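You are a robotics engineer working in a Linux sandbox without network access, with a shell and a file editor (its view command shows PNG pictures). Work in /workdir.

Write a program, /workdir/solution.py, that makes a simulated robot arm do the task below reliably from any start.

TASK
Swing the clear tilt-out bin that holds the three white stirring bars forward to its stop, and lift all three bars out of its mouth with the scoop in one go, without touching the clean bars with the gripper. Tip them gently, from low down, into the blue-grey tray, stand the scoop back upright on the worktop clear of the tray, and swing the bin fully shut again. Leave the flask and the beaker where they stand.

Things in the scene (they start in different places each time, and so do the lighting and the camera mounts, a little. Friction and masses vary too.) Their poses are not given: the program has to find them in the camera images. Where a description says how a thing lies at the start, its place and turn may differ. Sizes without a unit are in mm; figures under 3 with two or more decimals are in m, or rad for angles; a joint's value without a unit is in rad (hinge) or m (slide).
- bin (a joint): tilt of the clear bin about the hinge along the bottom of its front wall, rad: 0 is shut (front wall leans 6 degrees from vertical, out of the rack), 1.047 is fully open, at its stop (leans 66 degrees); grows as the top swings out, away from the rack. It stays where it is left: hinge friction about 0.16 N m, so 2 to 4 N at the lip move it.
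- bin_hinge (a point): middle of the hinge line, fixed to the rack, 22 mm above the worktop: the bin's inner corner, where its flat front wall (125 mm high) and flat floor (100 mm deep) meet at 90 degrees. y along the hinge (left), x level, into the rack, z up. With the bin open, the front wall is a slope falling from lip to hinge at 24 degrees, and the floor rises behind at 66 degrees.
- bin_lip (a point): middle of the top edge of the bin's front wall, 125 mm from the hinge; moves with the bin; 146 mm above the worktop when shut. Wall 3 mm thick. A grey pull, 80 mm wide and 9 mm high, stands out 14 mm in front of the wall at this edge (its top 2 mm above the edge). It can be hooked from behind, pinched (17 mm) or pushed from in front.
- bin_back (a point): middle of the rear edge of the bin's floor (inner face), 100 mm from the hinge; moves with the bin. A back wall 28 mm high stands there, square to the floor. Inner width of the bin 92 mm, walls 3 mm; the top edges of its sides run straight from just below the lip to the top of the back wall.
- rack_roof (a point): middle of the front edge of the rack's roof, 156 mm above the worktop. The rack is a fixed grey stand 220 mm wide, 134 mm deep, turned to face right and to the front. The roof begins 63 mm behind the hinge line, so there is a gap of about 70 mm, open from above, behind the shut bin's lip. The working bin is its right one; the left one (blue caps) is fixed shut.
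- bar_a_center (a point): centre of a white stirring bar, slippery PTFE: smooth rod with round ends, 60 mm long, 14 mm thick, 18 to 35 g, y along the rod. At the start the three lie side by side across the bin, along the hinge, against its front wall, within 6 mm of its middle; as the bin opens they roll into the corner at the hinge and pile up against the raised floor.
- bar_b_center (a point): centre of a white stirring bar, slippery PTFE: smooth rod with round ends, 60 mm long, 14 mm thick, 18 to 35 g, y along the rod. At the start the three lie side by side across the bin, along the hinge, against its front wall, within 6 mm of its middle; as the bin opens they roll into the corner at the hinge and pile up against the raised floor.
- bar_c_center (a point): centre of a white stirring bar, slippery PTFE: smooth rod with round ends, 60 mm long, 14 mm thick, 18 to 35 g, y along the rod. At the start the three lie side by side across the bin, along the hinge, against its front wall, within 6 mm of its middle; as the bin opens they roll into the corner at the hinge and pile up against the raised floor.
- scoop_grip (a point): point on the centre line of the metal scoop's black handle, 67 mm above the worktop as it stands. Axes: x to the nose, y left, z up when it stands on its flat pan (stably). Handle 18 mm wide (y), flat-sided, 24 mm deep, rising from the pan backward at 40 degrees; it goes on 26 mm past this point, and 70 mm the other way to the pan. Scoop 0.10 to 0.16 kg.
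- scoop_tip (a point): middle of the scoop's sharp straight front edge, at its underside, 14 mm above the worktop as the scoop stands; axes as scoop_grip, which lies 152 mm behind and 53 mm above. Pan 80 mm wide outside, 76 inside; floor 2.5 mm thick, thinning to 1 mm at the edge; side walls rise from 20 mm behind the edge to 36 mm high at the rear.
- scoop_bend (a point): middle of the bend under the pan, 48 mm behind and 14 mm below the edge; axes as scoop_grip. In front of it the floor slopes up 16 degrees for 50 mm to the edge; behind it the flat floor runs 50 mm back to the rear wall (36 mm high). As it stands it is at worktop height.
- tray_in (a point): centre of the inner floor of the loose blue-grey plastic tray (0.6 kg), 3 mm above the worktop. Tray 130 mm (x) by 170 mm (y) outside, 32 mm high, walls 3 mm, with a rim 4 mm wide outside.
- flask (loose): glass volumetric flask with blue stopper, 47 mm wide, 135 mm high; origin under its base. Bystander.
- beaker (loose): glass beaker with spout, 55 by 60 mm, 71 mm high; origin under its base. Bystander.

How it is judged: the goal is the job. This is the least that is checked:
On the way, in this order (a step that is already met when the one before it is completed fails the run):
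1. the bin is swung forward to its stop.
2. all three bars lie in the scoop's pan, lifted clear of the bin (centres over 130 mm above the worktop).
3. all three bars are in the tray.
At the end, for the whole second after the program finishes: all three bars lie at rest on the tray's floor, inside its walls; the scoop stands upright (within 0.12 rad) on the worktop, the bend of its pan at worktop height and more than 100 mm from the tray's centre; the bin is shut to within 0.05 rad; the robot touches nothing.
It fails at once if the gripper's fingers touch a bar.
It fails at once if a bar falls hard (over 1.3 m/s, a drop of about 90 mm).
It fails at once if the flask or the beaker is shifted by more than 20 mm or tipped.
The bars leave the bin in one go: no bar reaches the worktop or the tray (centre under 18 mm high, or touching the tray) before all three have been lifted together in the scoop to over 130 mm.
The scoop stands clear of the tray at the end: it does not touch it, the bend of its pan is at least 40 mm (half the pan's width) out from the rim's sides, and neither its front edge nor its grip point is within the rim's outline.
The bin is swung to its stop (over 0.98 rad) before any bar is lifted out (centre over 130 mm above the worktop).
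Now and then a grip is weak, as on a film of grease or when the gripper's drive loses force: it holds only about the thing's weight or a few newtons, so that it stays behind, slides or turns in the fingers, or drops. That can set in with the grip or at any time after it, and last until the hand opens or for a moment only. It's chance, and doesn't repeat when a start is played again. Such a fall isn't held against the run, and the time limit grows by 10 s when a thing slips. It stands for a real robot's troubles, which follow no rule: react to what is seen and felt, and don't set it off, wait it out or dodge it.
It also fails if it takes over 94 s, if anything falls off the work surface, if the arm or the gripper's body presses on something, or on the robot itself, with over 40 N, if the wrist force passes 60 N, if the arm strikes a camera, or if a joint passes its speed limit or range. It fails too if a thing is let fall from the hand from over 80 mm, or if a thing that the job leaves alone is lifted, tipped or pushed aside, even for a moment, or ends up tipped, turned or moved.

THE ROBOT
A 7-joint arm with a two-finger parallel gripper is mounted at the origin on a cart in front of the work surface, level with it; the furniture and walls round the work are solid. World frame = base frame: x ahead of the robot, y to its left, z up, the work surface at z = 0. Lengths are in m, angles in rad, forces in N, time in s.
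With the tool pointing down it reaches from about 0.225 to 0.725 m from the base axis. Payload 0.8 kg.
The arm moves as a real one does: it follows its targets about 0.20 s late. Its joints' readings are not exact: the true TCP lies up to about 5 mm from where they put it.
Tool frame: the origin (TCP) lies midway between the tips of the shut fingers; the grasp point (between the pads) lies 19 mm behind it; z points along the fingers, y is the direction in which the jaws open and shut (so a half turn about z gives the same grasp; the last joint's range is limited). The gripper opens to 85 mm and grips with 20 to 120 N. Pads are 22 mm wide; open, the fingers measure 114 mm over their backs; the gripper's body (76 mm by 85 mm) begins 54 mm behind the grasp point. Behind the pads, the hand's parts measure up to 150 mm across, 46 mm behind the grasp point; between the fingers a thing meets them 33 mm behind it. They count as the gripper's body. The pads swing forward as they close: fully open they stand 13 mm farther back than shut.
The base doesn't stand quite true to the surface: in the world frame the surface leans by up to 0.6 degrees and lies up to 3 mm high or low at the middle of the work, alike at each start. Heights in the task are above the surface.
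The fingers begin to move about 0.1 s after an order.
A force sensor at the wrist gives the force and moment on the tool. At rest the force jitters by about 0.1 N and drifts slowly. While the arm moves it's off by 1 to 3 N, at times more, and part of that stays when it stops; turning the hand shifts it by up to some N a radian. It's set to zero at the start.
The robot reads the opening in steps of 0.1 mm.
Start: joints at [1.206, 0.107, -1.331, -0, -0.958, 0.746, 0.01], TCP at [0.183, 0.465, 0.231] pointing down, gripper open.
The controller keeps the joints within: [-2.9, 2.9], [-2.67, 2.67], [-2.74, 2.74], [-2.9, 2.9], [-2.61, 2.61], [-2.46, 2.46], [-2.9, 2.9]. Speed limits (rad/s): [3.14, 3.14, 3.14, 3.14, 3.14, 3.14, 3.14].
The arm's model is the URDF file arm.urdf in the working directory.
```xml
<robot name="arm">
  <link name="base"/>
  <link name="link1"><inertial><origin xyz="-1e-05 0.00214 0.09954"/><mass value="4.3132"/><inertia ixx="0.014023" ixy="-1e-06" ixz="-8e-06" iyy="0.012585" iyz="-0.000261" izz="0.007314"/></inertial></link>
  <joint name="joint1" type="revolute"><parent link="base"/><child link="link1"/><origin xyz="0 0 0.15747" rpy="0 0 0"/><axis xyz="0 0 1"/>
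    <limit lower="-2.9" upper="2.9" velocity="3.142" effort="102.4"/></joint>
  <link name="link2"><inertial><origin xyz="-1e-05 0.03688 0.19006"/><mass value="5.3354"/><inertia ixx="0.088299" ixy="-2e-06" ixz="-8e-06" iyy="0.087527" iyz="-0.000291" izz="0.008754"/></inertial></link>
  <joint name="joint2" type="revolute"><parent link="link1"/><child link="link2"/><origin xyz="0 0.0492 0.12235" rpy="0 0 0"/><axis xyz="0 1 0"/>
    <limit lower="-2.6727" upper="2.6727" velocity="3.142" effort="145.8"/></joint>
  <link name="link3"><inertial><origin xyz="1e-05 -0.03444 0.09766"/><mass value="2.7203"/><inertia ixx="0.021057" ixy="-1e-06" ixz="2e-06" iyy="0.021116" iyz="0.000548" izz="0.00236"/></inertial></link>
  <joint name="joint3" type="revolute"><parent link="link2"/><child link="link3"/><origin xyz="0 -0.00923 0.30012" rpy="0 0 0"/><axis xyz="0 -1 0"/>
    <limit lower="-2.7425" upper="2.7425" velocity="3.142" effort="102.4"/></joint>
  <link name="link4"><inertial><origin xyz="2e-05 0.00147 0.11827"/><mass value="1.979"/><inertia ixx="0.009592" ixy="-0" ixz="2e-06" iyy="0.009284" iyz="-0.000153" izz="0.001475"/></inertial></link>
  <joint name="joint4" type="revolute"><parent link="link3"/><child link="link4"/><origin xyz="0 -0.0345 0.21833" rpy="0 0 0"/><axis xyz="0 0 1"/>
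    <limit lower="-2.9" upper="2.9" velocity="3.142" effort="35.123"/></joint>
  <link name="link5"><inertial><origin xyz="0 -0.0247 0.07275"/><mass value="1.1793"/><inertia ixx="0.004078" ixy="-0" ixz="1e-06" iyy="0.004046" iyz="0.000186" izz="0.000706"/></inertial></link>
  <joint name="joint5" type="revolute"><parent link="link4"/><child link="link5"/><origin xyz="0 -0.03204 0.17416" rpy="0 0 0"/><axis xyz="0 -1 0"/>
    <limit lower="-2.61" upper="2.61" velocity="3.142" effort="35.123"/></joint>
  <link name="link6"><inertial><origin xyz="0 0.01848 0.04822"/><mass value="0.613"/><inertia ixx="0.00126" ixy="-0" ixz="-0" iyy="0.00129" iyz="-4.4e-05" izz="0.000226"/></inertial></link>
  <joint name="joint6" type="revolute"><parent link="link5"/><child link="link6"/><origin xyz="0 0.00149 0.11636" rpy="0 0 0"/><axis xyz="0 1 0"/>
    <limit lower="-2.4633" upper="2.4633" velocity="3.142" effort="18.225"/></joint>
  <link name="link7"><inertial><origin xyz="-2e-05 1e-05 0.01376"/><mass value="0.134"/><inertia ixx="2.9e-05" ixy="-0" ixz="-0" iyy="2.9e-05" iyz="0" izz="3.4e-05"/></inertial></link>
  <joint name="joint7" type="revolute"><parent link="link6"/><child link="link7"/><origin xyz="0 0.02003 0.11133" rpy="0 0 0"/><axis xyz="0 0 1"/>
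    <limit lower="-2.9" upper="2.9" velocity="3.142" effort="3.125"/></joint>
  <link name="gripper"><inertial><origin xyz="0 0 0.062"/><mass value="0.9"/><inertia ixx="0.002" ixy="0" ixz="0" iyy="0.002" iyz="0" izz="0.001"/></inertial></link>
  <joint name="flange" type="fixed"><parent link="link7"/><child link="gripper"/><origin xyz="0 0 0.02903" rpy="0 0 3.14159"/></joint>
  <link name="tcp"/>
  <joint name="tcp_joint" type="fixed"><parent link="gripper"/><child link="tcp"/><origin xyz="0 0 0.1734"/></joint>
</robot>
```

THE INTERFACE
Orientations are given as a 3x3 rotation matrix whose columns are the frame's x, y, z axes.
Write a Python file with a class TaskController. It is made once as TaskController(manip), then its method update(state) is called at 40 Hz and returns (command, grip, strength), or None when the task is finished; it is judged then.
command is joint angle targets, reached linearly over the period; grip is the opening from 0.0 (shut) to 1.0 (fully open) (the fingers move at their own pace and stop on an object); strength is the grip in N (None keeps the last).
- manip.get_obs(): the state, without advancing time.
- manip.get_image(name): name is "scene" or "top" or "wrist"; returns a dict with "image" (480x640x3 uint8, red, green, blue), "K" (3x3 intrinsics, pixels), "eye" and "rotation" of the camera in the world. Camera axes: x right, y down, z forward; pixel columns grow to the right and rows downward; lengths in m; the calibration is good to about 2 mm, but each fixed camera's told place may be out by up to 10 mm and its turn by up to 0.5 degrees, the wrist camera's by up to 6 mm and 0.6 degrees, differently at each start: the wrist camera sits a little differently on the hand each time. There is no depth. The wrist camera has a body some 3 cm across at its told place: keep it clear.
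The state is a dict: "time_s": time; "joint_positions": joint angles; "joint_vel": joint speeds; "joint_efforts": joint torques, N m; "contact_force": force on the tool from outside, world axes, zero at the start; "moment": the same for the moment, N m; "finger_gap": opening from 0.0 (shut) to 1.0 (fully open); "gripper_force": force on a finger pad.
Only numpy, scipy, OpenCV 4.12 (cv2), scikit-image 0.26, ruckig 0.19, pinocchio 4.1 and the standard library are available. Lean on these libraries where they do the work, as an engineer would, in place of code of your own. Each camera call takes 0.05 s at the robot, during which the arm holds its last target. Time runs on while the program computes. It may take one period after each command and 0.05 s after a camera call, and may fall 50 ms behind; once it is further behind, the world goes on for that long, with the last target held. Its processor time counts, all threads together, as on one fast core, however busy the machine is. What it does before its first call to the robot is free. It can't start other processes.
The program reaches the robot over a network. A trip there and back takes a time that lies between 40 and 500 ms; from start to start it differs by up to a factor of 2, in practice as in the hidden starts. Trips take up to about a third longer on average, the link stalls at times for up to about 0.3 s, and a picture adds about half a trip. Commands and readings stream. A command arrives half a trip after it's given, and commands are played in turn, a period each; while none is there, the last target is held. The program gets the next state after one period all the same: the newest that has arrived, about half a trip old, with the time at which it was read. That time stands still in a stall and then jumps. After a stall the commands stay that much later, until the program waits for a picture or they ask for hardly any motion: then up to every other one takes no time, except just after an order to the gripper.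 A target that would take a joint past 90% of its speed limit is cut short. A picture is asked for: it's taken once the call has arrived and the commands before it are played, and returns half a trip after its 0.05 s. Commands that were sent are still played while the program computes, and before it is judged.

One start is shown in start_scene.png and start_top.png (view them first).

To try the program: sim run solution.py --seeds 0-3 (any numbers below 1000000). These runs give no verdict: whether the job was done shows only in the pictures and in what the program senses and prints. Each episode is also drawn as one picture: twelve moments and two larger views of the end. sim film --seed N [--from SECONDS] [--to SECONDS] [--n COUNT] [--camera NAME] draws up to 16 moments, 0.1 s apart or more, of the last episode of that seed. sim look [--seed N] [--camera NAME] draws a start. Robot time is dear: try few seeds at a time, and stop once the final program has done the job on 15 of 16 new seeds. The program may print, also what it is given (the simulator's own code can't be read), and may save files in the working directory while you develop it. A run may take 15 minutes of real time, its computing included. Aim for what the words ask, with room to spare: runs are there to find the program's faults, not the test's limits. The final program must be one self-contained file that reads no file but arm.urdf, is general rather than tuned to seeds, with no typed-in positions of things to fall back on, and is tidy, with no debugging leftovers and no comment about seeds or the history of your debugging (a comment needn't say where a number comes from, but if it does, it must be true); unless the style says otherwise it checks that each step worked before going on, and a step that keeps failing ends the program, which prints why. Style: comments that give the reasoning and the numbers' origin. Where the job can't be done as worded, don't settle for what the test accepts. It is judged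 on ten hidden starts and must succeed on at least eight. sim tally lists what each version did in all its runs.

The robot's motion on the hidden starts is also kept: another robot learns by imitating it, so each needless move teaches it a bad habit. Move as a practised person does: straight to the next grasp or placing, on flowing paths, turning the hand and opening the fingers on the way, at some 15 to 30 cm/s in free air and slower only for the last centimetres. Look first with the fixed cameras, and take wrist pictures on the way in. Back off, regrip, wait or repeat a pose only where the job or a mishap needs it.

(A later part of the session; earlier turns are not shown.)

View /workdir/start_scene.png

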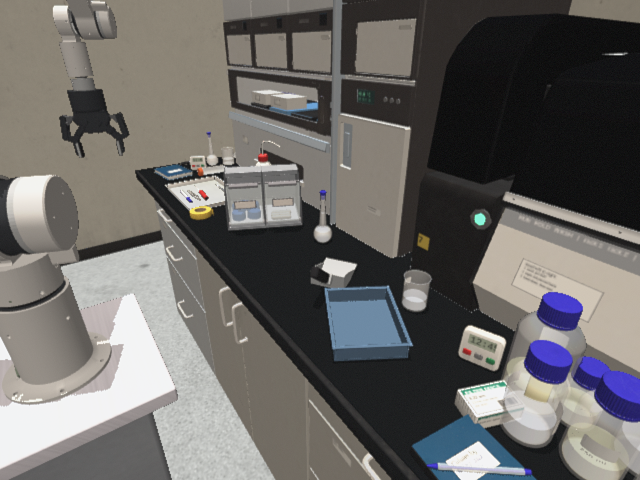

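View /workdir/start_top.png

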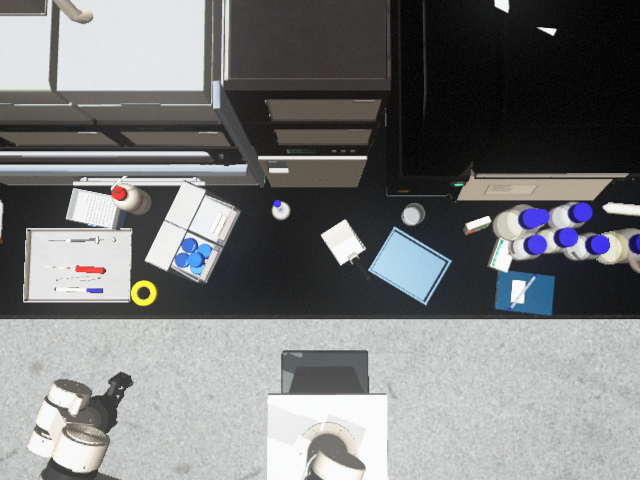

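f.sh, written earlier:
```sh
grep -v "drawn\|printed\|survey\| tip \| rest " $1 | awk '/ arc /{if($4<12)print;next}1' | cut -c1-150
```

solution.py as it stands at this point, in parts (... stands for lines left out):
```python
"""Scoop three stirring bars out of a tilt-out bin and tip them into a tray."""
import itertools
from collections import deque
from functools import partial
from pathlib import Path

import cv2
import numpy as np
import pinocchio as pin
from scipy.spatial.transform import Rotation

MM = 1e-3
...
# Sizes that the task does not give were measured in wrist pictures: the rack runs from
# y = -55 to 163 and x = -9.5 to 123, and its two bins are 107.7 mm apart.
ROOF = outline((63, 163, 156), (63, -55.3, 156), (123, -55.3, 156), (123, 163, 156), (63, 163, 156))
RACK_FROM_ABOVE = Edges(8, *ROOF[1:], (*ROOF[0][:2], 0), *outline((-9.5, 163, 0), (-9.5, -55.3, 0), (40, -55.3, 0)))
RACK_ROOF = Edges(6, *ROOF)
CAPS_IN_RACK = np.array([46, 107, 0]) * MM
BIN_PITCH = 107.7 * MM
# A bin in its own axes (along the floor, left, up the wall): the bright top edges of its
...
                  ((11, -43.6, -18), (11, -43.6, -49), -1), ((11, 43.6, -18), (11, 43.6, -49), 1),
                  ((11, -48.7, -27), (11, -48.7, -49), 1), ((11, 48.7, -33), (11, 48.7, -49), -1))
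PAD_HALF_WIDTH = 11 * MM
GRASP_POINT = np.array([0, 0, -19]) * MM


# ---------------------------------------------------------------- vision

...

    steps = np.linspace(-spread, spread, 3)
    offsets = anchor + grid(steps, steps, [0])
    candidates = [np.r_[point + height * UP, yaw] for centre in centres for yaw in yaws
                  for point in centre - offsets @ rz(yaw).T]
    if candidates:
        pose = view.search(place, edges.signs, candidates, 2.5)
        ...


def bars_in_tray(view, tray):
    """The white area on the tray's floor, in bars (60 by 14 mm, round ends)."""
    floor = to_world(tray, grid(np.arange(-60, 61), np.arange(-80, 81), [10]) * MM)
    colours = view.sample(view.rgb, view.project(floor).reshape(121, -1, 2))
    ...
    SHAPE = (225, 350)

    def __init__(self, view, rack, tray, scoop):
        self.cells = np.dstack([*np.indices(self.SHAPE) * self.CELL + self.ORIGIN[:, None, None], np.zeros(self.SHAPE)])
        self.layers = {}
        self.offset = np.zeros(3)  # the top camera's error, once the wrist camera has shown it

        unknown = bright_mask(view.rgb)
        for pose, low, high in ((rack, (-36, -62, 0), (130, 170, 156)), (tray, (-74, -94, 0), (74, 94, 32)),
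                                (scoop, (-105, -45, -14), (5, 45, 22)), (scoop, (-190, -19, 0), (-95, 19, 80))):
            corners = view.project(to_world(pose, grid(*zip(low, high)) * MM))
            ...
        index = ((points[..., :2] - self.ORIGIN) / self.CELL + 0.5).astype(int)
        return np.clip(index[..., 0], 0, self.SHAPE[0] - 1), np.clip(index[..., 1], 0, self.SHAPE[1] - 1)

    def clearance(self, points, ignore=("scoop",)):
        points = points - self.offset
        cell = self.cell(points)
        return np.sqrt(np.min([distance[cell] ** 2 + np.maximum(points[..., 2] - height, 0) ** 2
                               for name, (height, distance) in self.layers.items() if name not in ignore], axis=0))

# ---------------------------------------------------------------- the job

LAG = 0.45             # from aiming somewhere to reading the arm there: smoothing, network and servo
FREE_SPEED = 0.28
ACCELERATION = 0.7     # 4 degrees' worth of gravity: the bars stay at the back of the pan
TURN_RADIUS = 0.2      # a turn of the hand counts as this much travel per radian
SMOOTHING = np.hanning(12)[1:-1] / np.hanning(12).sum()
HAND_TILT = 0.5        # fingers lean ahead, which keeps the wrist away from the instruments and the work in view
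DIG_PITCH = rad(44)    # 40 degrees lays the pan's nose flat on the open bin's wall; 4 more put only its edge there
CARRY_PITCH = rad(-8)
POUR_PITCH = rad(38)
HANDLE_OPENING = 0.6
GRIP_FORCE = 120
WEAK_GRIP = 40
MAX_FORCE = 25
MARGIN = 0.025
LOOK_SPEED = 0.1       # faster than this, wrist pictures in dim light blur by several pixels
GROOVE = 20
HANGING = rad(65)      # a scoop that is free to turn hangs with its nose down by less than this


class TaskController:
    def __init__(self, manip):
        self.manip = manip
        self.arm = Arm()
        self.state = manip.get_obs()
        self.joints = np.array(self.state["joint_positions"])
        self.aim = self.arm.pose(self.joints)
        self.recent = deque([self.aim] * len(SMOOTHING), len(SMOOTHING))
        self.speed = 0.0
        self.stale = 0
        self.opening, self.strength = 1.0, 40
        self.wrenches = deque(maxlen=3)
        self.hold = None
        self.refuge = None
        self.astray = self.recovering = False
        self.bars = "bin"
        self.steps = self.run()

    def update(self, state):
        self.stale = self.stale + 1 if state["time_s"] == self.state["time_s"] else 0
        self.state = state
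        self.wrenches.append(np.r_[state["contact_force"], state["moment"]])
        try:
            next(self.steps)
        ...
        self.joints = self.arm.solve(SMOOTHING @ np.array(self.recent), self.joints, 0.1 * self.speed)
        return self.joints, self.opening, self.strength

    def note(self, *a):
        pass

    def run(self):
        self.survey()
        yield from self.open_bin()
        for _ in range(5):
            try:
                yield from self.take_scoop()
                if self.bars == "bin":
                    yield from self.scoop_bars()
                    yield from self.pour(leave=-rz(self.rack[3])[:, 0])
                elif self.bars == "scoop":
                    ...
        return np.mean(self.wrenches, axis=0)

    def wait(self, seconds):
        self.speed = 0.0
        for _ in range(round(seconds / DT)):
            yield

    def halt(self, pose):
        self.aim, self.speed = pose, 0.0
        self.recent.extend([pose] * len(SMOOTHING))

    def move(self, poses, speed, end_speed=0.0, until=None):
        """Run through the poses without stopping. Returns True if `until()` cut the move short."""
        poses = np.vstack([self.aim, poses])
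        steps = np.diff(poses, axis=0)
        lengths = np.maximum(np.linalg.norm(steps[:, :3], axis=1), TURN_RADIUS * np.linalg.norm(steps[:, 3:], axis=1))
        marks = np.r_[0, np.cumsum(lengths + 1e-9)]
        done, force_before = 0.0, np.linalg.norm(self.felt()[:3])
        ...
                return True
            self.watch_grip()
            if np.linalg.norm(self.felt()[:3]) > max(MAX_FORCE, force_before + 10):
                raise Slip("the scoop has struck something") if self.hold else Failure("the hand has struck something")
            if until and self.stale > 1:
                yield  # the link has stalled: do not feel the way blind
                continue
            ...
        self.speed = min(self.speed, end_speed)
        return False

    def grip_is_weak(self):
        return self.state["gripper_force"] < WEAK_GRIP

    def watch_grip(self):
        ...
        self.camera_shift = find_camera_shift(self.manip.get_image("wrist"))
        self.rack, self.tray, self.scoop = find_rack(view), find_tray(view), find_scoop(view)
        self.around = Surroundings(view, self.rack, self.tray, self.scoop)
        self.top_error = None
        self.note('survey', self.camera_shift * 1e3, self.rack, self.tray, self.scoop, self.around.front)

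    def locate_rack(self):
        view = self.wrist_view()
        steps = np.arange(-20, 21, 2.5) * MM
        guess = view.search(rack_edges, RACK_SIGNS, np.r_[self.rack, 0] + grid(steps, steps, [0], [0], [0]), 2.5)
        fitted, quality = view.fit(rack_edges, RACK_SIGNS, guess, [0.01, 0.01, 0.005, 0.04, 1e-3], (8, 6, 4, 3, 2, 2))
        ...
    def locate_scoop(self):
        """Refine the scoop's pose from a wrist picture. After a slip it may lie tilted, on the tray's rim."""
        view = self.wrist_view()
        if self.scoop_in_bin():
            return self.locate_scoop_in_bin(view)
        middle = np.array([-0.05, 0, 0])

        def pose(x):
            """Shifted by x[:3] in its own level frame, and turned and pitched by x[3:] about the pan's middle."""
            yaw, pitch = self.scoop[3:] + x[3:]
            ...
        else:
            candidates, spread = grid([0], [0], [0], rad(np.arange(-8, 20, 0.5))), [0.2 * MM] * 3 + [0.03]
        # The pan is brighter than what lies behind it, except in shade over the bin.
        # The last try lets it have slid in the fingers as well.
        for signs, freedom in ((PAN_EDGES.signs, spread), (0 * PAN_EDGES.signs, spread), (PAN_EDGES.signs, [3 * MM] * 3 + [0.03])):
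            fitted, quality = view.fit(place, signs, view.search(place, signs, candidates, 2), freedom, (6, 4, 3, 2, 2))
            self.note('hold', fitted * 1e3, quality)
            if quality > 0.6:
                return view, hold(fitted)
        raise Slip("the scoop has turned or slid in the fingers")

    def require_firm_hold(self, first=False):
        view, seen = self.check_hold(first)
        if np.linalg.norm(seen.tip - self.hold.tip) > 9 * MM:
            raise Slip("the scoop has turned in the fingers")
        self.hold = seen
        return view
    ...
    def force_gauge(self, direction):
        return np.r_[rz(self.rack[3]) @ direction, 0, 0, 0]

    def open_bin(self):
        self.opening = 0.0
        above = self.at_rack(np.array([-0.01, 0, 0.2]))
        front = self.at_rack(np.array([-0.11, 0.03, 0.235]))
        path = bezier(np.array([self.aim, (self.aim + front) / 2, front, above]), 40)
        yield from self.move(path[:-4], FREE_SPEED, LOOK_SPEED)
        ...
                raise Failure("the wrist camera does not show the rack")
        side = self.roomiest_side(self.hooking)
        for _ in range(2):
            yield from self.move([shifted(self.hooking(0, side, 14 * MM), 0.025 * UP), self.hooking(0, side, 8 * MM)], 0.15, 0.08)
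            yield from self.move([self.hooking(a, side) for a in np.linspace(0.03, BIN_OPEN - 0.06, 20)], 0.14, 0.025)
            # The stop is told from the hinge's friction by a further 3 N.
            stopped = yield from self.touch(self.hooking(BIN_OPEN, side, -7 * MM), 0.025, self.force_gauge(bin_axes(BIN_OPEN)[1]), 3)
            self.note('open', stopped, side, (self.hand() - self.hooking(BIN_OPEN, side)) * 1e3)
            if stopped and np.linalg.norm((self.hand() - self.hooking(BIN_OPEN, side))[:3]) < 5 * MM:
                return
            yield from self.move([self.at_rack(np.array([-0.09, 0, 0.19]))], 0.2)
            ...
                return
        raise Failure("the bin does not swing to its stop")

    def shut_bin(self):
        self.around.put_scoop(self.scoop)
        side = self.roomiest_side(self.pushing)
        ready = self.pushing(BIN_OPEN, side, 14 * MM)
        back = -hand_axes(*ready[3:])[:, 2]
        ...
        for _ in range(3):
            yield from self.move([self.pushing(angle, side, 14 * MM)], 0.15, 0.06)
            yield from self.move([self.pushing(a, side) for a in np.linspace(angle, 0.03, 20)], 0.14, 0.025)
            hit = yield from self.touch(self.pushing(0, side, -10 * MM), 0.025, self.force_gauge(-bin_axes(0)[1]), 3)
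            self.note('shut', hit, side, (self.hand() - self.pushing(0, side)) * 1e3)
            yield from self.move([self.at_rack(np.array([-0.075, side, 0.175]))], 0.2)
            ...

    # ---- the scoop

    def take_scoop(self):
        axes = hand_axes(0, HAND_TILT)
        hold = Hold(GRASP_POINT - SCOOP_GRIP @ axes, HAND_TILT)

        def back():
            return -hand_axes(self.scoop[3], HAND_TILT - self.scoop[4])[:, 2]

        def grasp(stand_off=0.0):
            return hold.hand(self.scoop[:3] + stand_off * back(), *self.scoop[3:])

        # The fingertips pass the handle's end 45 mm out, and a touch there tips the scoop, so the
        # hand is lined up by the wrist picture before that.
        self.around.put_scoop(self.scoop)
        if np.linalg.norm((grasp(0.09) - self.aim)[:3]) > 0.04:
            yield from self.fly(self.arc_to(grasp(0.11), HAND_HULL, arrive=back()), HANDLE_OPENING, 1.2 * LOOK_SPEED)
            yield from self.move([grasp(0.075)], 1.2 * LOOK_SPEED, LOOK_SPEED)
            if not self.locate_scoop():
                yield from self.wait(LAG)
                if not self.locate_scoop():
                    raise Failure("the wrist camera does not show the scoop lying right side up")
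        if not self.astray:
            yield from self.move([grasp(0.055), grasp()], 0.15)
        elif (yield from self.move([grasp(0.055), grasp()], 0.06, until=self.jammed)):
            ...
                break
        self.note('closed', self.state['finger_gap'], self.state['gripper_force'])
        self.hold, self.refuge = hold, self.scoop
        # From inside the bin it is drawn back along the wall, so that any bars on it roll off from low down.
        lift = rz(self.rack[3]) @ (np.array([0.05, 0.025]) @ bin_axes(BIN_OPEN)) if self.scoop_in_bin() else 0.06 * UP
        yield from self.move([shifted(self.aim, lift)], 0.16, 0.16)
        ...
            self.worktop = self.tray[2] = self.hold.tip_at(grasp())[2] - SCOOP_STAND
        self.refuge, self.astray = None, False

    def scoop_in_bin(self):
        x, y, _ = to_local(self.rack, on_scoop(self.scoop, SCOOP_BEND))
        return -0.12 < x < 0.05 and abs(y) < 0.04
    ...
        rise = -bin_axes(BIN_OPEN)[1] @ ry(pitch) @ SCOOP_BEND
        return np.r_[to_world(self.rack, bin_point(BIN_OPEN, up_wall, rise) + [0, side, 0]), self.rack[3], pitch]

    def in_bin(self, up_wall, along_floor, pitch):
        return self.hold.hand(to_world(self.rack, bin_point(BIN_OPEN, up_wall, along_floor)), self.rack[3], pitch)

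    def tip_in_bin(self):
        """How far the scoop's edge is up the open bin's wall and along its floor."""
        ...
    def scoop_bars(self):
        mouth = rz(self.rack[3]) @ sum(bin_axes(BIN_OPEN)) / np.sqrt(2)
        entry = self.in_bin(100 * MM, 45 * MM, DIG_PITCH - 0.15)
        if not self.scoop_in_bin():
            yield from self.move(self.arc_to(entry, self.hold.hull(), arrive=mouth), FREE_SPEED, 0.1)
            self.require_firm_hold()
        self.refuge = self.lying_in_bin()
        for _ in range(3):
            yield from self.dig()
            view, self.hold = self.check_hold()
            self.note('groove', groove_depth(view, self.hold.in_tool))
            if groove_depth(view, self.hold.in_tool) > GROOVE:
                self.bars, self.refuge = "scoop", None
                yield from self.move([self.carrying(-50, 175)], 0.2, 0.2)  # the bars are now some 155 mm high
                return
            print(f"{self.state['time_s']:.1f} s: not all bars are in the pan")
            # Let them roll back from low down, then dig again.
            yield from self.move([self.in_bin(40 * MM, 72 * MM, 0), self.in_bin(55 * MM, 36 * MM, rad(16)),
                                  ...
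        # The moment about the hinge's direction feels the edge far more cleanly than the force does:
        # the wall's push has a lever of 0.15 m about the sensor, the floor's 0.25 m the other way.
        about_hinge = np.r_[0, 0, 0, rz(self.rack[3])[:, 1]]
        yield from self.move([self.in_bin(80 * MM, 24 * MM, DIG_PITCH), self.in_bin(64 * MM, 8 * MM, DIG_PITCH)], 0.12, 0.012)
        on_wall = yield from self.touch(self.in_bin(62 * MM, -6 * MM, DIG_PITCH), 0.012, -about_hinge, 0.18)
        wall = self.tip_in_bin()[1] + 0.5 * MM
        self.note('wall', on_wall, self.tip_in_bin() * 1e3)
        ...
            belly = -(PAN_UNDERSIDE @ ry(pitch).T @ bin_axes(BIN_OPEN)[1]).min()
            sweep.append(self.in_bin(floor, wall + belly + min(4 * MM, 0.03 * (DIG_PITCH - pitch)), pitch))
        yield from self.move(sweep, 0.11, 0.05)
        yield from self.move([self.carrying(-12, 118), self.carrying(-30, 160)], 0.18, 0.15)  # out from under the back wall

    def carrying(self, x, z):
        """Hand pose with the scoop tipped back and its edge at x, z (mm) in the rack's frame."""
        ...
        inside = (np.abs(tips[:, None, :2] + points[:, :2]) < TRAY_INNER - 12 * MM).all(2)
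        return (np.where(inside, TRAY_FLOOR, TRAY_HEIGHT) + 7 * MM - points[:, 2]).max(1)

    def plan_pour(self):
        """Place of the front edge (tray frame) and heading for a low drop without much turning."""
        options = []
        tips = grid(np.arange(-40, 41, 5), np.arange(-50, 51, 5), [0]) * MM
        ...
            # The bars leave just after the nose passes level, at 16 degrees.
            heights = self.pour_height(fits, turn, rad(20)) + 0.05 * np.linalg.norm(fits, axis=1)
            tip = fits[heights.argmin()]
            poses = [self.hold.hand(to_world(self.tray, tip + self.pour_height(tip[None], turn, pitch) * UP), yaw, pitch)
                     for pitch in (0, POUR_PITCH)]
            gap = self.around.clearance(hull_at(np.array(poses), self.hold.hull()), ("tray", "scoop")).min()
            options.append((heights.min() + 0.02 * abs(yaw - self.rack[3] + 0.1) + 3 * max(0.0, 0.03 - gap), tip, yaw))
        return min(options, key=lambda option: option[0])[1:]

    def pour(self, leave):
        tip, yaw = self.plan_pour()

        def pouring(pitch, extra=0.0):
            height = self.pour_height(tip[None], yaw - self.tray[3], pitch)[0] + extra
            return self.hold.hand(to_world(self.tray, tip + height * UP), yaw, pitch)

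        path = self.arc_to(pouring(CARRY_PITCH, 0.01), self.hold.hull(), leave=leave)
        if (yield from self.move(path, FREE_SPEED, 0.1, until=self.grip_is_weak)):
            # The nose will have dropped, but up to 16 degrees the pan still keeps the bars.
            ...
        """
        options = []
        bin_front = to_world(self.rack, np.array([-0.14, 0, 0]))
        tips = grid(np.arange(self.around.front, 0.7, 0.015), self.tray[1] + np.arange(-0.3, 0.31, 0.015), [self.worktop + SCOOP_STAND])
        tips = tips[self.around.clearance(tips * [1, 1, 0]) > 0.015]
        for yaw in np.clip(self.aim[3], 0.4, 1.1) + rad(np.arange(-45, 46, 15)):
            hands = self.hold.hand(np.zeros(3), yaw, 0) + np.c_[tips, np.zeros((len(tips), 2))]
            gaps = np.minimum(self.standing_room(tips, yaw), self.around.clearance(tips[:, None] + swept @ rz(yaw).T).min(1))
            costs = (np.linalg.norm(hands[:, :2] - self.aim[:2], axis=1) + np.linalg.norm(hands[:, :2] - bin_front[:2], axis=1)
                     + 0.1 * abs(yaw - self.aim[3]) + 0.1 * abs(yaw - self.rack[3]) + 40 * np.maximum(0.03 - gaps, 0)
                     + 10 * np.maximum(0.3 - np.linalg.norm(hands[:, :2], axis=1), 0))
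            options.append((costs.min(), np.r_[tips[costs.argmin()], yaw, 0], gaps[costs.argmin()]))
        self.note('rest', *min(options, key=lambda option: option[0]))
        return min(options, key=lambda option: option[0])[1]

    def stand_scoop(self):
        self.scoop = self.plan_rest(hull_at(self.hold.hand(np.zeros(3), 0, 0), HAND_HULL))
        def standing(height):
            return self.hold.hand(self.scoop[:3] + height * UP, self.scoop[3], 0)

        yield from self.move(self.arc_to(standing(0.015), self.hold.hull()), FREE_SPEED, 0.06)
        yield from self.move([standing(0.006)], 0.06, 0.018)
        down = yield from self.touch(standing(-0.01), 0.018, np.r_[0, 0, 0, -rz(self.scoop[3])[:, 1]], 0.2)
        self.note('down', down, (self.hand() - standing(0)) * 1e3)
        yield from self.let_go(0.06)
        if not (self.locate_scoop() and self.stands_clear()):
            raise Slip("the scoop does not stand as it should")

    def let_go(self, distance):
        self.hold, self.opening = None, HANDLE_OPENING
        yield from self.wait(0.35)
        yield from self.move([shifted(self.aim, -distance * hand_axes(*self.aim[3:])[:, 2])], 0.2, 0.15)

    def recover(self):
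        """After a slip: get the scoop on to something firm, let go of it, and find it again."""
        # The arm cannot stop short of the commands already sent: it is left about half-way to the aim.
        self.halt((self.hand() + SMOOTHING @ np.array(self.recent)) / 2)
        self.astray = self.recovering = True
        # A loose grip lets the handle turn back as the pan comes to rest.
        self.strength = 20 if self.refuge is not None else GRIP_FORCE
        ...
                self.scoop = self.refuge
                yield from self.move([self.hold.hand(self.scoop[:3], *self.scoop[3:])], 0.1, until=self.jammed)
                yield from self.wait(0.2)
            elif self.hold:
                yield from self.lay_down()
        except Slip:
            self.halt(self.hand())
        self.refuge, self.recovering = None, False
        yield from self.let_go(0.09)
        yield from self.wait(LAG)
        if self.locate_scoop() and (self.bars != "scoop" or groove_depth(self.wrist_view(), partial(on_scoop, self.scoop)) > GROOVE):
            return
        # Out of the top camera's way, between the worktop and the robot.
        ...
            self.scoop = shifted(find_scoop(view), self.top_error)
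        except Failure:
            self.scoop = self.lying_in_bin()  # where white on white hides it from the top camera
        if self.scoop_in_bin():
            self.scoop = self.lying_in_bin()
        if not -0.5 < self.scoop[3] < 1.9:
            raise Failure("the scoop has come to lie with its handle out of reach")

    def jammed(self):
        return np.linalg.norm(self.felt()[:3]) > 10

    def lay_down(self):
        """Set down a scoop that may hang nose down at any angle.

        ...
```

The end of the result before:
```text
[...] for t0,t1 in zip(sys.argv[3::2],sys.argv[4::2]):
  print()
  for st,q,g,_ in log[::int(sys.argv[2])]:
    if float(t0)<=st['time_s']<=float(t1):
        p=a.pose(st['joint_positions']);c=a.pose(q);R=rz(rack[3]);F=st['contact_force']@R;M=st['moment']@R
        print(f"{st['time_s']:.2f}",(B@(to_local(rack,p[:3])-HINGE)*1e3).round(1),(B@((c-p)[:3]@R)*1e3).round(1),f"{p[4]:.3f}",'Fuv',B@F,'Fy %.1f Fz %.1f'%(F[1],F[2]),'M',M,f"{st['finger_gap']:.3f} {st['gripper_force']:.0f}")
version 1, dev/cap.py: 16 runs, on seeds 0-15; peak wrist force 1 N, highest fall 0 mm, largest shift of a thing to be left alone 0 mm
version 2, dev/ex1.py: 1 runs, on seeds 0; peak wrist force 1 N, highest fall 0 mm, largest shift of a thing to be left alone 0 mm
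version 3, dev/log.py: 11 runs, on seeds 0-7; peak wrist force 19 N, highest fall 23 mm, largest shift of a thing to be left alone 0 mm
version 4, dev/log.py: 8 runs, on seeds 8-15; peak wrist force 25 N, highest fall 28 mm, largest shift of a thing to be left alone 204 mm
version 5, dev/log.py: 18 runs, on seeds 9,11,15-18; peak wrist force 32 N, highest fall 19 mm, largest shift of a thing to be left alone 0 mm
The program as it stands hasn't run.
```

```bash
cd /workdir && sh dev/f.sh dev/o1.txt | grep -n "seed\|Stopped\|TAG\|EMU\| s: " ; cat > dev/t8.py <<'E'
import sys,pickle;sys.path.insert(0,'.')
from solution import *
np.set_printoptions(suppress=True,precision=3)
for tag in sys.argv[1:]:
    log,im,notes=pickle.load(open(f'dev/data/r{tag}.pkl','rb'))
    for n,t,r,f,v,h in im[1:]:
        if n=='top':
            try: s=find_scoop(View(r));print(tag,t,s,to_local(v['rack'],on_scoop(s,SCOOP_BEND)))
            except Failure as e: print(tag,t,e)
E
python3 dev/t8.py 8975 0684 4638 8938
```

```text
1:seed 9: ran (38.63 s, 0.38 s of it while the program computed)
12:    16.60 EMU ['corner', 1.3, 99, 0.215]
13:    16.9 s: the fingers have lost their force
19:    22.5 s: the scoop has turned or slid in the fingers
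23:    27.8 s: the scoop has turned in the fingers
29:    32.6 s: the scoop has turned or slid in the fingers
31:    Stopped at 36.8 s: the scoop has come to lie with its handle out of reach
32:    TAG 8975 slow ticks [(0.0, 0.13), (19.2, 0.15), (24.7, 0.14), (29.9, 0.14), (34.8, 0.14)]
33:seed 15: ran (70.43 s, 0.51 s of it while the program computed)
42:    12.78 EMU ['wall', 0.5, 99, 0.211]
43:    13.1 s: the fingers have lost their force
51:    25.1 s: the fingers have lost their force
57:    32.7 s: the scoop's edge is not where it should meet the bin's wall
67:    44.5 s: the scoop has turned or slid in the fingers
83:    TAG 0684 slow ticks [(0.0, 0.15), (15.5, 0.15), (16.6, 0.15), (27.9, 0.14), (35.1, 0.14), (47.5, 0.14)]
84:seed 18: ran (24.88 s, 0.31 s of it while the program computed)
94:    15.53 EMU ['corner', 2.2, 99, 0.212]
100:    16.0 s: the scoop has turned or slid in the fingers
102:    Stopped at 23.1 s: the scoop slipped with the bars in it, and they are not all in the tray
103:    TAG 4638 slow ticks [(0.0, 0.12), (16.0, 0.27), (21.4, 0.13)]
104:seed 17: ran (29.12 s, 0.07 s of it while the program computed)
116:    16.64 EMU ['groove', 0.8, 0.04, 0.22]
123:    TAG 8938 slow ticks [(0.0, 0.12), (20.4, 0.05)]
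8975 36.8417 [ 0.563 -0.81   0.014 -1.279  0.   ] [-0.936 -0.416 -0.   ]
8975 36.8417 [ 0.563 -0.81   0.014 -1.28   0.   ] [-0.937 -0.416 -0.   ]
0684 68.5833 [ 0.555 -0.017  0.014  0.561  0.   ] [-0.299 -0.144  0.002]
4638 23.15 the top camera does not show the scoop
4638 23.15 the top camera does not show the scoop
8938 27.3583 the top camera does not show the scoop
```

```bash
cd /workdir && cat > dev/prof.py <<'E'
import sys,pickle;sys.path.insert(0,'.')
from solution import *
a=Arm();L=[]
for tag in sys.argv[1:]:
    log,im,notes=pickle.load(open(f'dev/data/r{tag}.pkl','rb'))
    T=np.array([l[0]['time_s'] for l in log]);P=np.array([a.pose(l[0]['joint_positions']) for l in log]);V=np.array([np.linalg.norm(a.velocity(l[0])) for l in log]);G=np.array([l[0]['finger_gap'] for l in log])
    I=np.full((330,1600,3),255,np.uint8);X=(T*50).astype(int)
    for v in (.1,.2,.3): cv2.line(I,(0,int(320-v*1000)),(1600,int(320-v*1000)),(200,200,200))
    for t in range(0,32,2): cv2.putText(I,str(t),(t*50,12),0,.4,(0,0,0))
    for n,t,*_ in im: cv2.line(I,(int(t*50),0),(int(t*50),330),(150,255,150))
    for Y,c in((V*1000,(255,0,0)),(P[:,2]*1000,(0,0,255)),(G*100,(0,0,0)),(P[:,3]*100+100,(200,150,0))):
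        cv2.polylines(I,[np.c_[X,320-Y].astype(np.int32)],False,c)
    L.append(I);print(tag,'path',np.linalg.norm(np.diff(P[:,:3],axis=0),axis=1).sum(),'max qd',np.abs([l[0]['joint_vel'] for l in log]).max(0))
cv2.imwrite('dev/Z.png',np.vstack(L)[...,::-1])
E
ls -t dev/data | head -12; python3 dev/prof.py 8938 1035
```

View /workdir/dev/Z.png

```text
r0684.pkl
r8975.pkl
r8938.pkl
r4638.pkl
r1035.pkl
r8239.pkl
r9525.pkl
r2265.pkl
r6689.pkl
r4675.pkl
r8274.pkl
r5294.pkl
8938 path 3.093086741243104 max qd [1.11626349 0.74212824 1.07895034 0.89435752 0.28552541 0.6548716
 0.99479306]
1035 path 4.367490311665246 max qd [1.00306964 1.94422662 1.19385291 0.75882462 0.70628173 0.9688778
 1.70799599]
```

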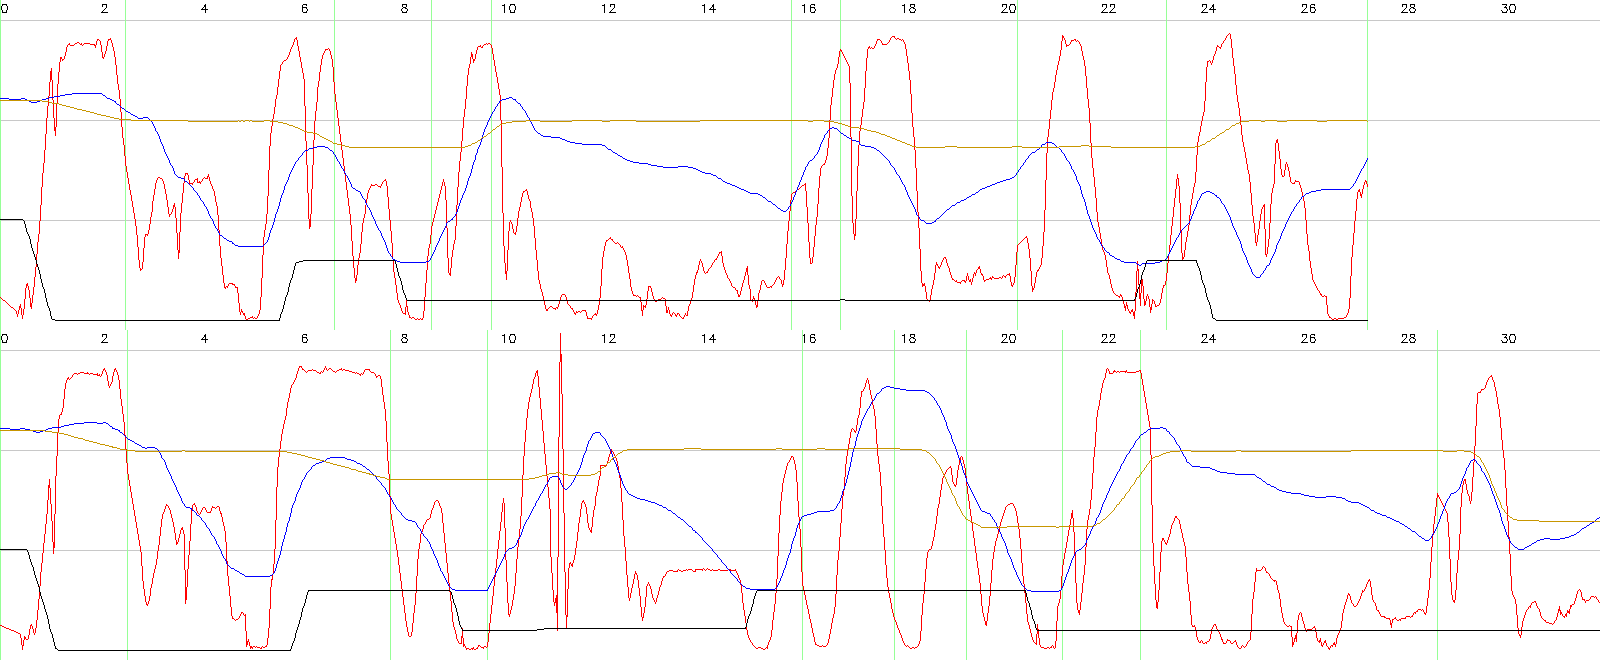

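```bash
cd /workdir && cp solution.py dev/before_tidy.py && cat > dev/patch.py <<'E'
import re
s=open('solution.py').read()
def rep(a,b):
    global s
    assert s.count(a)==1,(s.count(a),a)
    s=s.replace(a,b)
rep('''    def note(self, *a):
        pass

''','')
s=re.sub(r"^ *self\.note\(.*\n",'',s,flags=re.M)
rep('''"""Scoop three stirring bars out of a tilt-out bin and tip them into a tray."""''',
'''"""Scoop three stirring bars out of a tilt-out bin and tip them into a tray.

The top camera finds the rack, the tray, the scoop and the free worktop. Wrist pictures taken on the
way in refine them by fitting edge models, and the last millimetres (the bin's two stops, its wall
and floor, the worktop) are found by touch. The job is written as one generator that moves an aim
point; each update smooths the aim and turns it into joint targets.

If the scoop slips, it is put on something firm, let go, found again and taken afresh.
Lengths are in metres unless marked MM; sizes come from the task unless a comment says otherwise.
"""''')
rep('''RACK_FROM_ABOVE = Edges(8, *ROOF[1:], (*ROOF[0][:2], 0), *outline((-9.5, 163, 0), (-9.5, -55.3, 0), (40, -55.3, 0)))''',
'''RACK_FROM_ABOVE = Edges(8, *ROOF[1:], (*ROOF[0][:2], 0), *outline((-9.5, 163, 0), (-9.5, -55.3, 0), (40, -55.3, 0)))''')
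rep('''CAPS_IN_RACK = np.array([46, 107, 0]) * MM''','''CAPS_IN_RACK = np.array([46, 107, 0]) * MM  # middle of the blue caps in the fixed bin''')
rep('''GRASP_POINT = np.array([0, 0, -19]) * MM
''','''GRASP_POINT = np.array([0, 0, -19]) * MM
REACH = 0.725
''')
rep('''    candidates = [np.r_[point + height * UP, yaw] for centre in centres for yaw in yaws
''','''    centres = [centre for centre in centres if np.linalg.norm(centre) < REACH + 0.15]  # the rest is other benchware
    candidates = [np.r_[point + height * UP, yaw] for centre in centres for yaw in yaws
''')
rep('''    """The white area on the tray's floor, in bars (60 by 14 mm, round ends)."""''','''    """The white area on the tray's floor, in bars: 60 by 14 mm with round ends is 800 square mm."""''')
rep('''        self.cells = np.dstack([*np.indices(self.SHAPE) * self.CELL + self.ORIGIN[:, None, None], np.zeros(self.SHAPE)])
''','''        x, y = np.indices(self.SHAPE) * self.CELL + self.ORIGIN[:, None, None]
        self.cells = np.dstack([x, y, np.zeros(self.SHAPE)])
''')
rep('''        unknown = bright_mask(view.rgb)
''','''        # Whatever is bright and is not one of the three known things is an obstacle.
        unknown = bright_mask(view.rgb)
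''')
rep('''    def clearance(self, points, ignore=("scoop",)):
''','''    def clearance(self, points, ignore=("scoop",)):
        """Distance from each point to the nearest thing."""
''')
a=s.index('LAG = 0.45');b=s.index('class TaskController')
s=s[:a]+'''LAG = 0.45             # from aiming somewhere to reading the arm there: smoothing, network and servo
FREE_SPEED = 0.28      # near the top of the 15 to 30 cm/s asked for in free air
LOOK_SPEED = 0.1       # faster than this, wrist pictures in dim light blur by several pixels
ACCELERATION = 0.7     # 4 degrees' worth of gravity
TURN_RADIUS = 0.2      # a turn of the hand counts as this much travel per radian
SMOOTHING = np.hanning(12)[1:-1] / np.hanning(12).sum()  # rounds corners over a quarter of a second
MARGIN = 0.025         # covers the top camera's error (10 mm, 0.5 degrees) and the arm's (5 mm)
MAX_FORCE = 25         # stops well short of the 40 and 60 N limits

HAND_TILT = 0.5        # fingers lean ahead, which keeps the wrist away from the instruments and the work in view
DIG_PITCH = rad(44)    # 40 degrees lays the pan's nose flat on the open bin's wall; 4 more put only its edge there
CARRY_PITCH = rad(-8)  # twice ACCELERATION's 4 degrees, so the bars stay against the rear wall
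POUR_PITCH = rad(38)   # the nose, which rises at 16 degrees, then falls at 22
HANGING = rad(65)      # a scoop that is free to turn hangs with its nose down by less than this
HEADINGS = (-0.5, 1.9)  # of a scoop whose handle can be reached from the robot's side of the worktop

HANDLE_OPENING = 0.6   # 51 mm, which leaves 16 mm on each side of the handle
GRIP_FORCE = 120       # the most there is: only friction keeps the laden pan from turning the handle
WEAK_GRIP = 40         # a firm grip reads about 117 N on the pads, a weak one under 15 N
GROOVE = 20            # groove_depth measures 28 to 90 with three bars in the pan, up to 5 with none


'''+s[b:]
rep('''        self.speed = 0.0
        self.stale = 0
        self.opening, self.strength = 1.0, 40
        self.wrenches = deque(maxlen=3)
        self.hold = None
        self.refuge = None
        self.astray = self.recovering = False
        self.bars = "bin"
''','''        self.speed = 0.0
        self.opening, self.strength = 1.0, 40
        self.stale = 0             # periods since the last fresh reading
        self.wrenches = deque(maxlen=3)
        self.zero = 0.0            # the gauge's reading before the last touch

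        self.camera_shift = self.rack = self.tray = self.scoop = self.around = None  # found by survey()
        self.top_error = self.worktop = None  # found by the first close look at the scoop
        self.bars = "bin"          # where the bars are: "bin", "scoop" or "tray"
        self.hold = None           # set while the scoop is in the hand
        self.refuge = None         # a pose close by in which a slipping scoop can be put down
        self.astray = False        # the scoop has slipped and may lie anyhow
        self.recovering = False
''')
rep('''            try:
                yield from self.take_scoop()
''','''            try:
                if self.scoop_in_bin():
                    yield from self.fetch_from_bin()
                yield from self.take_scoop()
''')
rep('''    def halt(self, pose):
''','''    def halt(self, pose):
        """Stop at `pose` at once, without the smoothing's run-out."""
''')
rep('''                raise Slip("the scoop has struck something") if self.hold else Failure("the hand has struck something")
''','''                if self.hold:
                    raise Slip("the scoop has struck something")
                raise Failure("the hand has struck something")
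''')
rep('''    def grip_is_weak(self):
''','''    def jammed(self):
        return np.linalg.norm(self.felt()[:3]) > 10  # the sensor's error and the scoop's weight stay under this

    def grip_is_weak(self):
''')
rep('''    def jammed(self):
        return np.linalg.norm(self.felt()[:3]) > 10

''','')
rep('''        self.top_error = None

''','''
''')
rep('''    def locate_rack(self):
''','''    def locate_rack(self):
        """Refine the rack's pose from a wrist picture, with the bin shut; return whether that worked."""
''')
rep('''        # The last try lets it have slid in the fingers as well.
        for signs, freedom in ((PAN_EDGES.signs, spread), (0 * PAN_EDGES.signs, spread), (PAN_EDGES.signs, [3 * MM] * 3 + [0.03])):
            fitted, quality = view.fit(place, signs, view.search(place, signs, candidates, 2), freedom, (6, 4, 3, 2, 2))
''','''        # The last try lets it have slid in the fingers as well.
        for signs, freedom in ((PAN_EDGES.signs, spread), (0 * PAN_EDGES.signs, spread),
                               (PAN_EDGES.signs, [3 * MM] * 3 + [0.03])):
            guess = view.search(place, signs, candidates, 2)
            fitted, quality = view.fit(place, signs, guess, freedom, (6, 4, 3, 2, 2))
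''')
rep('''        if np.linalg.norm(seen.tip - self.hold.tip) > 9 * MM:
''','''        if np.linalg.norm(seen.tip - self.hold.tip) > 9 * MM:  # a turn of 3 degrees about the grasp point
''')
rep('''    def open_bin(self):
        self.opening = 0.0
''','''    def open_bin(self):
        """Hook the lip from behind with the shut fingers and draw it round the hinge to the stop."""
        self.opening = 0.0
''')
rep('''            yield from self.move([shifted(self.hooking(0, side, 14 * MM), 0.025 * UP), self.hooking(0, side, 8 * MM)], 0.15, 0.08)
''','''            over_gap = shifted(self.hooking(0, side, 14 * MM), 0.025 * UP)
            yield from self.move([over_gap, self.hooking(0, side, 8 * MM)], 0.15, 0.08)
''')
rep('''            stopped = yield from self.touch(self.hooking(BIN_OPEN, side, -7 * MM), 0.025, self.force_gauge(bin_axes(BIN_OPEN)[1]), 3)
''','''            stopped = yield from self.touch(self.hooking(BIN_OPEN, side, -7 * MM), 0.025,
                                            self.force_gauge(bin_axes(BIN_OPEN)[1]), 3)
''')
rep('''    def shut_bin(self):
''','''    def shut_bin(self):
        """Push the pull round the hinge until the bin stops, and check its angle while drawing back."""
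''')
rep("            hit = yield from self.touch(self.pushing","            yield from self.touch(self.pushing")
rep('''    def take_scoop(self):
        axes = hand_axes(0, HAND_TILT)
        hold = Hold(GRASP_POINT - SCOOP_GRIP @ axes, HAND_TILT)
''','''    def grip_handle(self):
        hold = Hold(GRASP_POINT - SCOOP_GRIP @ hand_axes(0, HAND_TILT), HAND_TILT)
''')
rep('''            yield from self.fly(self.arc_to(grasp(0.11), HAND_HULL, arrive=back()), HANDLE_OPENING, 1.2 * LOOK_SPEED)
''','''            path = self.arc_to(grasp(0.11), HAND_HULL, arrive=back())
            yield from self.fly(path, HANDLE_OPENING, 1.2 * LOOK_SPEED)
''')
a=s.index("        # From inside the bin it is drawn back");b=s.index("    def scoop_in_bin(self)")
s=s[:a]+'''
    def take_scoop(self):
        yield from self.grip_handle()
        grasp = self.aim
        yield from self.move([shifted(grasp, 0.06 * UP)], 0.16, 0.16)
        self.require_firm_hold(first=True)
        if not self.astray:
            # This look, sharp and close, also gives the worktop's height best.
            self.worktop = self.tray[2] = self.hold.tip_at(grasp)[2] - SCOOP_STAND
        self.refuge, self.astray = None, False

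    def fetch_from_bin(self):
        """Stand a scoop that was left in the bin on the worktop: only from there is the hold known well enough to dig."""
        yield from self.grip_handle()
        # It is drawn back along the wall, so that any bars on it roll off from low down.
        for steps in ((0.045, 0.01), (0.01, 0.04)):
            yield from self.move([shifted(self.aim, rz(self.rack[3]) @ (np.array(steps) @ bin_axes(BIN_OPEN)))], 0.08)
        self.refuge = None
        yield from self.stand_scoop()

'''+s[b:]
rep('''    def in_bin(self, up_wall, along_floor, pitch):
''','''    def in_bin(self, up_wall, along_floor, pitch):
        """Hand pose with the scoop's edge at this place in the open bin."""
''')
rep('''        if not self.scoop_in_bin():
            yield from self.move(self.arc_to(entry, self.hold.hull(), arrive=mouth), FREE_SPEED, 0.1)
            self.require_firm_hold()
''','''        yield from self.move(self.arc_to(entry, self.hold.hull(), arrive=mouth), FREE_SPEED, LOOK_SPEED)
        self.require_firm_hold()
''')
rep('''                self.bars, self.refuge = "scoop", None
                yield from self.move([self.carrying(-50, 175)], 0.2, 0.2)  # the bars are now some 155 mm high
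''','''                yield from self.move([self.carrying(-50, 175)], 0.2, 0.2)  # the bars are now some 155 mm high
                self.bars, self.refuge = "scoop", None
''')
rep('''        yield from self.move([self.in_bin(80 * MM, 24 * MM, DIG_PITCH), self.in_bin(64 * MM, 8 * MM, DIG_PITCH)], 0.12, 0.012)
''','''        approach = [self.in_bin(80 * MM, 24 * MM, DIG_PITCH), self.in_bin(64 * MM, 8 * MM, DIG_PITCH)]
        yield from self.move(approach, 0.12, 0.012)
''')
rep('''        yield from self.move([self.carrying(-12, 118), self.carrying(-30, 160)], 0.18, 0.15)  # out from under the back wall
''','''        # Out from under the back wall.
        yield from self.move([self.carrying(-12, 118), self.carrying(-30, 160)], 0.18, 0.15)
''')
rep('''            poses = [self.hold.hand(to_world(self.tray, tip + self.pour_height(tip[None], turn, pitch) * UP), yaw, pitch)
                     for pitch in (0, POUR_PITCH)]
            gap = self.around.clearance(hull_at(np.array(poses), self.hold.hull()), ("tray", "scoop")).min()
            options.append((heights.min() + 0.02 * abs(yaw - self.rack[3] + 0.1) + 3 * max(0.0, 0.03 - gap), tip, yaw))
''','''            poses = np.array([self.pouring(tip, yaw, pitch) for pitch in (0, POUR_PITCH)])
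            gap = self.around.clearance(hull_at(poses, self.hold.hull()), ("tray", "scoop")).min()
            cost = heights.min() + 0.02 * abs(yaw - self.rack[3] + 0.1) + 3 * max(0.0, 0.03 - gap)
            options.append((cost, tip, yaw))
''')
rep('''    def plan_pour(self):
''','''    def pouring(self, tip, yaw, pitch, extra=0.0):
        """Hand pose with the front edge over `tip` (tray frame), `extra` higher than it need be."""
        height = self.pour_height(tip[None], yaw - self.tray[3], pitch)[0] + extra
        return self.hold.hand(to_world(self.tray, tip + height * UP), yaw, pitch)

    def plan_pour(self):
''')
rep('''        tip, yaw = self.plan_pour()

        def pouring(pitch, extra=0.0):
            height = self.pour_height(tip[None], yaw - self.tray[3], pitch)[0] + extra
            return self.hold.hand(to_world(self.tray, tip + height * UP), yaw, pitch)

''','''        """Carry the bars to the tray, setting out towards `leave`, and let them roll out."""
        tip, yaw = self.plan_pour()
        pouring = partial(self.pouring, tip, yaw)
''')
rep('''        tips = grid(np.arange(self.around.front, 0.7, 0.015), self.tray[1] + np.arange(-0.3, 0.31, 0.015), [self.worktop + SCOOP_STAND])
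''','''        tips = grid(np.arange(self.around.front, REACH - 0.025, 0.015), self.tray[1] + np.arange(-0.3, 0.31, 0.015),
                    [self.worktop + SCOOP_STAND])
''')
rep("np.clip(self.aim[3], 0.4, 1.1) + rad(np.arange(-45, 46, 15))","self.rack[3] + rad(np.arange(-75, 31, 15))")
a=s.index("            gaps = np.minimum(self.standing_room(tips, yaw)");b=s.index("        return min(options, key=lambda option: option[0])[1]\n")
s=s[:a]+'''            gaps = np.minimum(self.standing_room(tips, yaw),
                              self.around.clearance(tips[:, None] + swept @ rz(yaw).T).min(1))
            travel = sum(np.linalg.norm(hands[:, :2] - end[:2], axis=1) for end in (self.aim, bin_front))
            turning = abs(yaw - self.aim[3]) + abs(yaw - self.rack[3])
            cramped = np.maximum(0.3 - np.linalg.norm(hands[:, :2], axis=1), 0)  # too near the arm's base
            costs = travel + 0.1 * turning + 10 * cramped + 40 * np.maximum(0.03 - gaps, 0)
            options.append((costs.min(), np.r_[tips[costs.argmin()], yaw, 0]))
'''+s[b:]
rep('''        yield from self.move(self.arc_to(standing(0.015), self.hold.hull()), FREE_SPEED, 0.06)
        yield from self.move([standing(0.006)], 0.06, 0.018)
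        down = yield from self.touch(standing(-0.01), 0.018, np.r_[0, 0, 0, -rz(self.scoop[3])[:, 1]], 0.2)
''','''        doubt = 0.016 if self.astray else 0.006  # of the pan's height
        yield from self.move(self.arc_to(standing(doubt + 0.009), self.hold.hull()), FREE_SPEED, 0.06)
        yield from self.move([standing(doubt)], 0.06, 0.018)
        # The worktop's push on the pan is felt as a nose-up moment.
        yield from self.touch(standing(-doubt - 0.004), 0.018, np.r_[0, 0, 0, -rz(self.scoop[3])[:, 1]], 0.2)
''')
rep('''    def let_go(self, distance):
''','''    def let_go(self, distance):
        """Open the fingers and draw them back by `distance`."""
''')
rep('''    def recover(self):
''','''    # ---- after a slip

    def recover(self):
''')
rep('''        """After a slip: get the scoop on to something firm, let go of it, and find it again."""
        # The arm cannot stop short of the commands already sent: it is left about half-way to the aim.
        self.halt((self.hand() + SMOOTHING @ np.array(self.recent)) / 2)
''','''        """Get the scoop on to something firm, let go of it, and find it again."""
        self.speed = 0.0
        if self.jammed():
            # The arm cannot stop short of the commands already sent: it is left about half-way to the aim.
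            self.halt((self.hand() + SMOOTHING @ np.array(self.recent)) / 2)
''')
a=s.index("        if self.locate_scoop() and (self.bars != ");b=s.index("    def lay_down(self)")
s=s[:a]+'''        found = self.locate_scoop()
        if found and self.bars == "scoop":
            found = groove_depth(self.wrist_view(), partial(on_scoop, self.scoop)) > GROOVE
        if not found:
            yield from self.take_stock()

    def take_stock(self):
        """Move out of the top camera's way, to the worktop's front edge, and look for the scoop and the bars."""
        yield from self.move([np.r_[self.aim[:2], max(self.aim[2], 0.22), self.aim[3], 0.2],
                              np.r_[self.around.front - 0.07, self.aim[1], 0.26, self.aim[3], 0]], FREE_SPEED)
        yield from self.wait(LAG)
        view = View(self.manip.get_image("top"))
        if self.bars != "bin":
            count = round(bars_in_tray(view, shifted(self.tray, -self.top_error)))
            if count >= 3:
                self.bars = "tray"
            elif count == 0 and self.bars == "scoop":
                self.bars = "bin"  # the next dig shows whether they did all fall back there
            else:
                raise Failure("the scoop slipped with the bars in it, and they are not all in the tray")
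        try:
            self.scoop = shifted(find_scoop(view), self.top_error)
        except Failure:
            self.scoop = self.lying_in_bin()  # where white on white hides it from the top camera
        if self.scoop_in_bin():
            self.scoop = self.lying_in_bin()
        if not HEADINGS[0] < self.scoop[3] < HEADINGS[1]:
            raise Failure("the scoop has come to lie with its handle out of reach")

'''+s[b:]
open('solution.py','w').write(s)
E
python3 dev/patch.py && awk 'length>120{print FILENAME":"FNR": "length}' solution.py; python3 -m pyflakes solution.py 2>&1 | head; python3 dev/t8.py 8975 0684
python3 - <<'E'
import pickle,glob,sys
sys.path.insert(0,'/workdir')
from solution import *
for f in sorted(glob.glob('/workdir/dev/data/r*.pkl')):
    log,im,notes=pickle.load(open(f,'rb'));v=View(im[0][2])
    r=find_rack(v);print(f[-8:-4],np.linalg.norm(to_world(r,CAPS_IN_RACK)[:2]).round(2),r[3].round(2),np.linalg.norm(find_tray(v)[:2]).round(2),np.linalg.norm(find_scoop(v)[:2]).round(2),find_scoop(v)[3].round(2))
E
```

```text
solution.py:917: 122
8975 36.8417 the top camera does not show the scoop
8975 36.8417 the top camera does not show the scoop
0684 68.5833 [ 0.555 -0.017  0.014  0.561  0.   ] [-0.299 -0.144  0.002]
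0596 0.6 1.28 0.55 0.58 0.65
0684 0.66 0.91 0.54 0.58 0.98
1035 0.63 0.99 0.46 0.61 0.7
1402 0.65 0.97 0.51 0.61 0.53
2265 0.67 0.97 0.57 0.61 0.76
2391 0.65 0.96 0.59 0.6 0.52
4638 0.65 0.92 0.55 0.59 0.5
4675 0.64 1.1 0.46 0.59 0.64
5294 0.64 1.14 0.55 0.56 0.99
5864 0.65 0.91 0.48 0.61 0.56
6065 0.64 0.92 0.53 0.61 0.88
6689 0.65 0.94 0.59 0.6 0.94
8239 0.62 0.91 0.51 0.61 0.74
8274 0.64 0.94 0.53 0.57 0.98
8938 0.63 0.99 0.54 0.57 0.72
8975 0.65 1.09 0.57 0.58 0.99
9525 0.64 1.12 0.49 0.58 0.72
9737 0.63 1.0 0.55 0.61 0.75
9743 0.64 0.9 0.55 0.58 0.81
```

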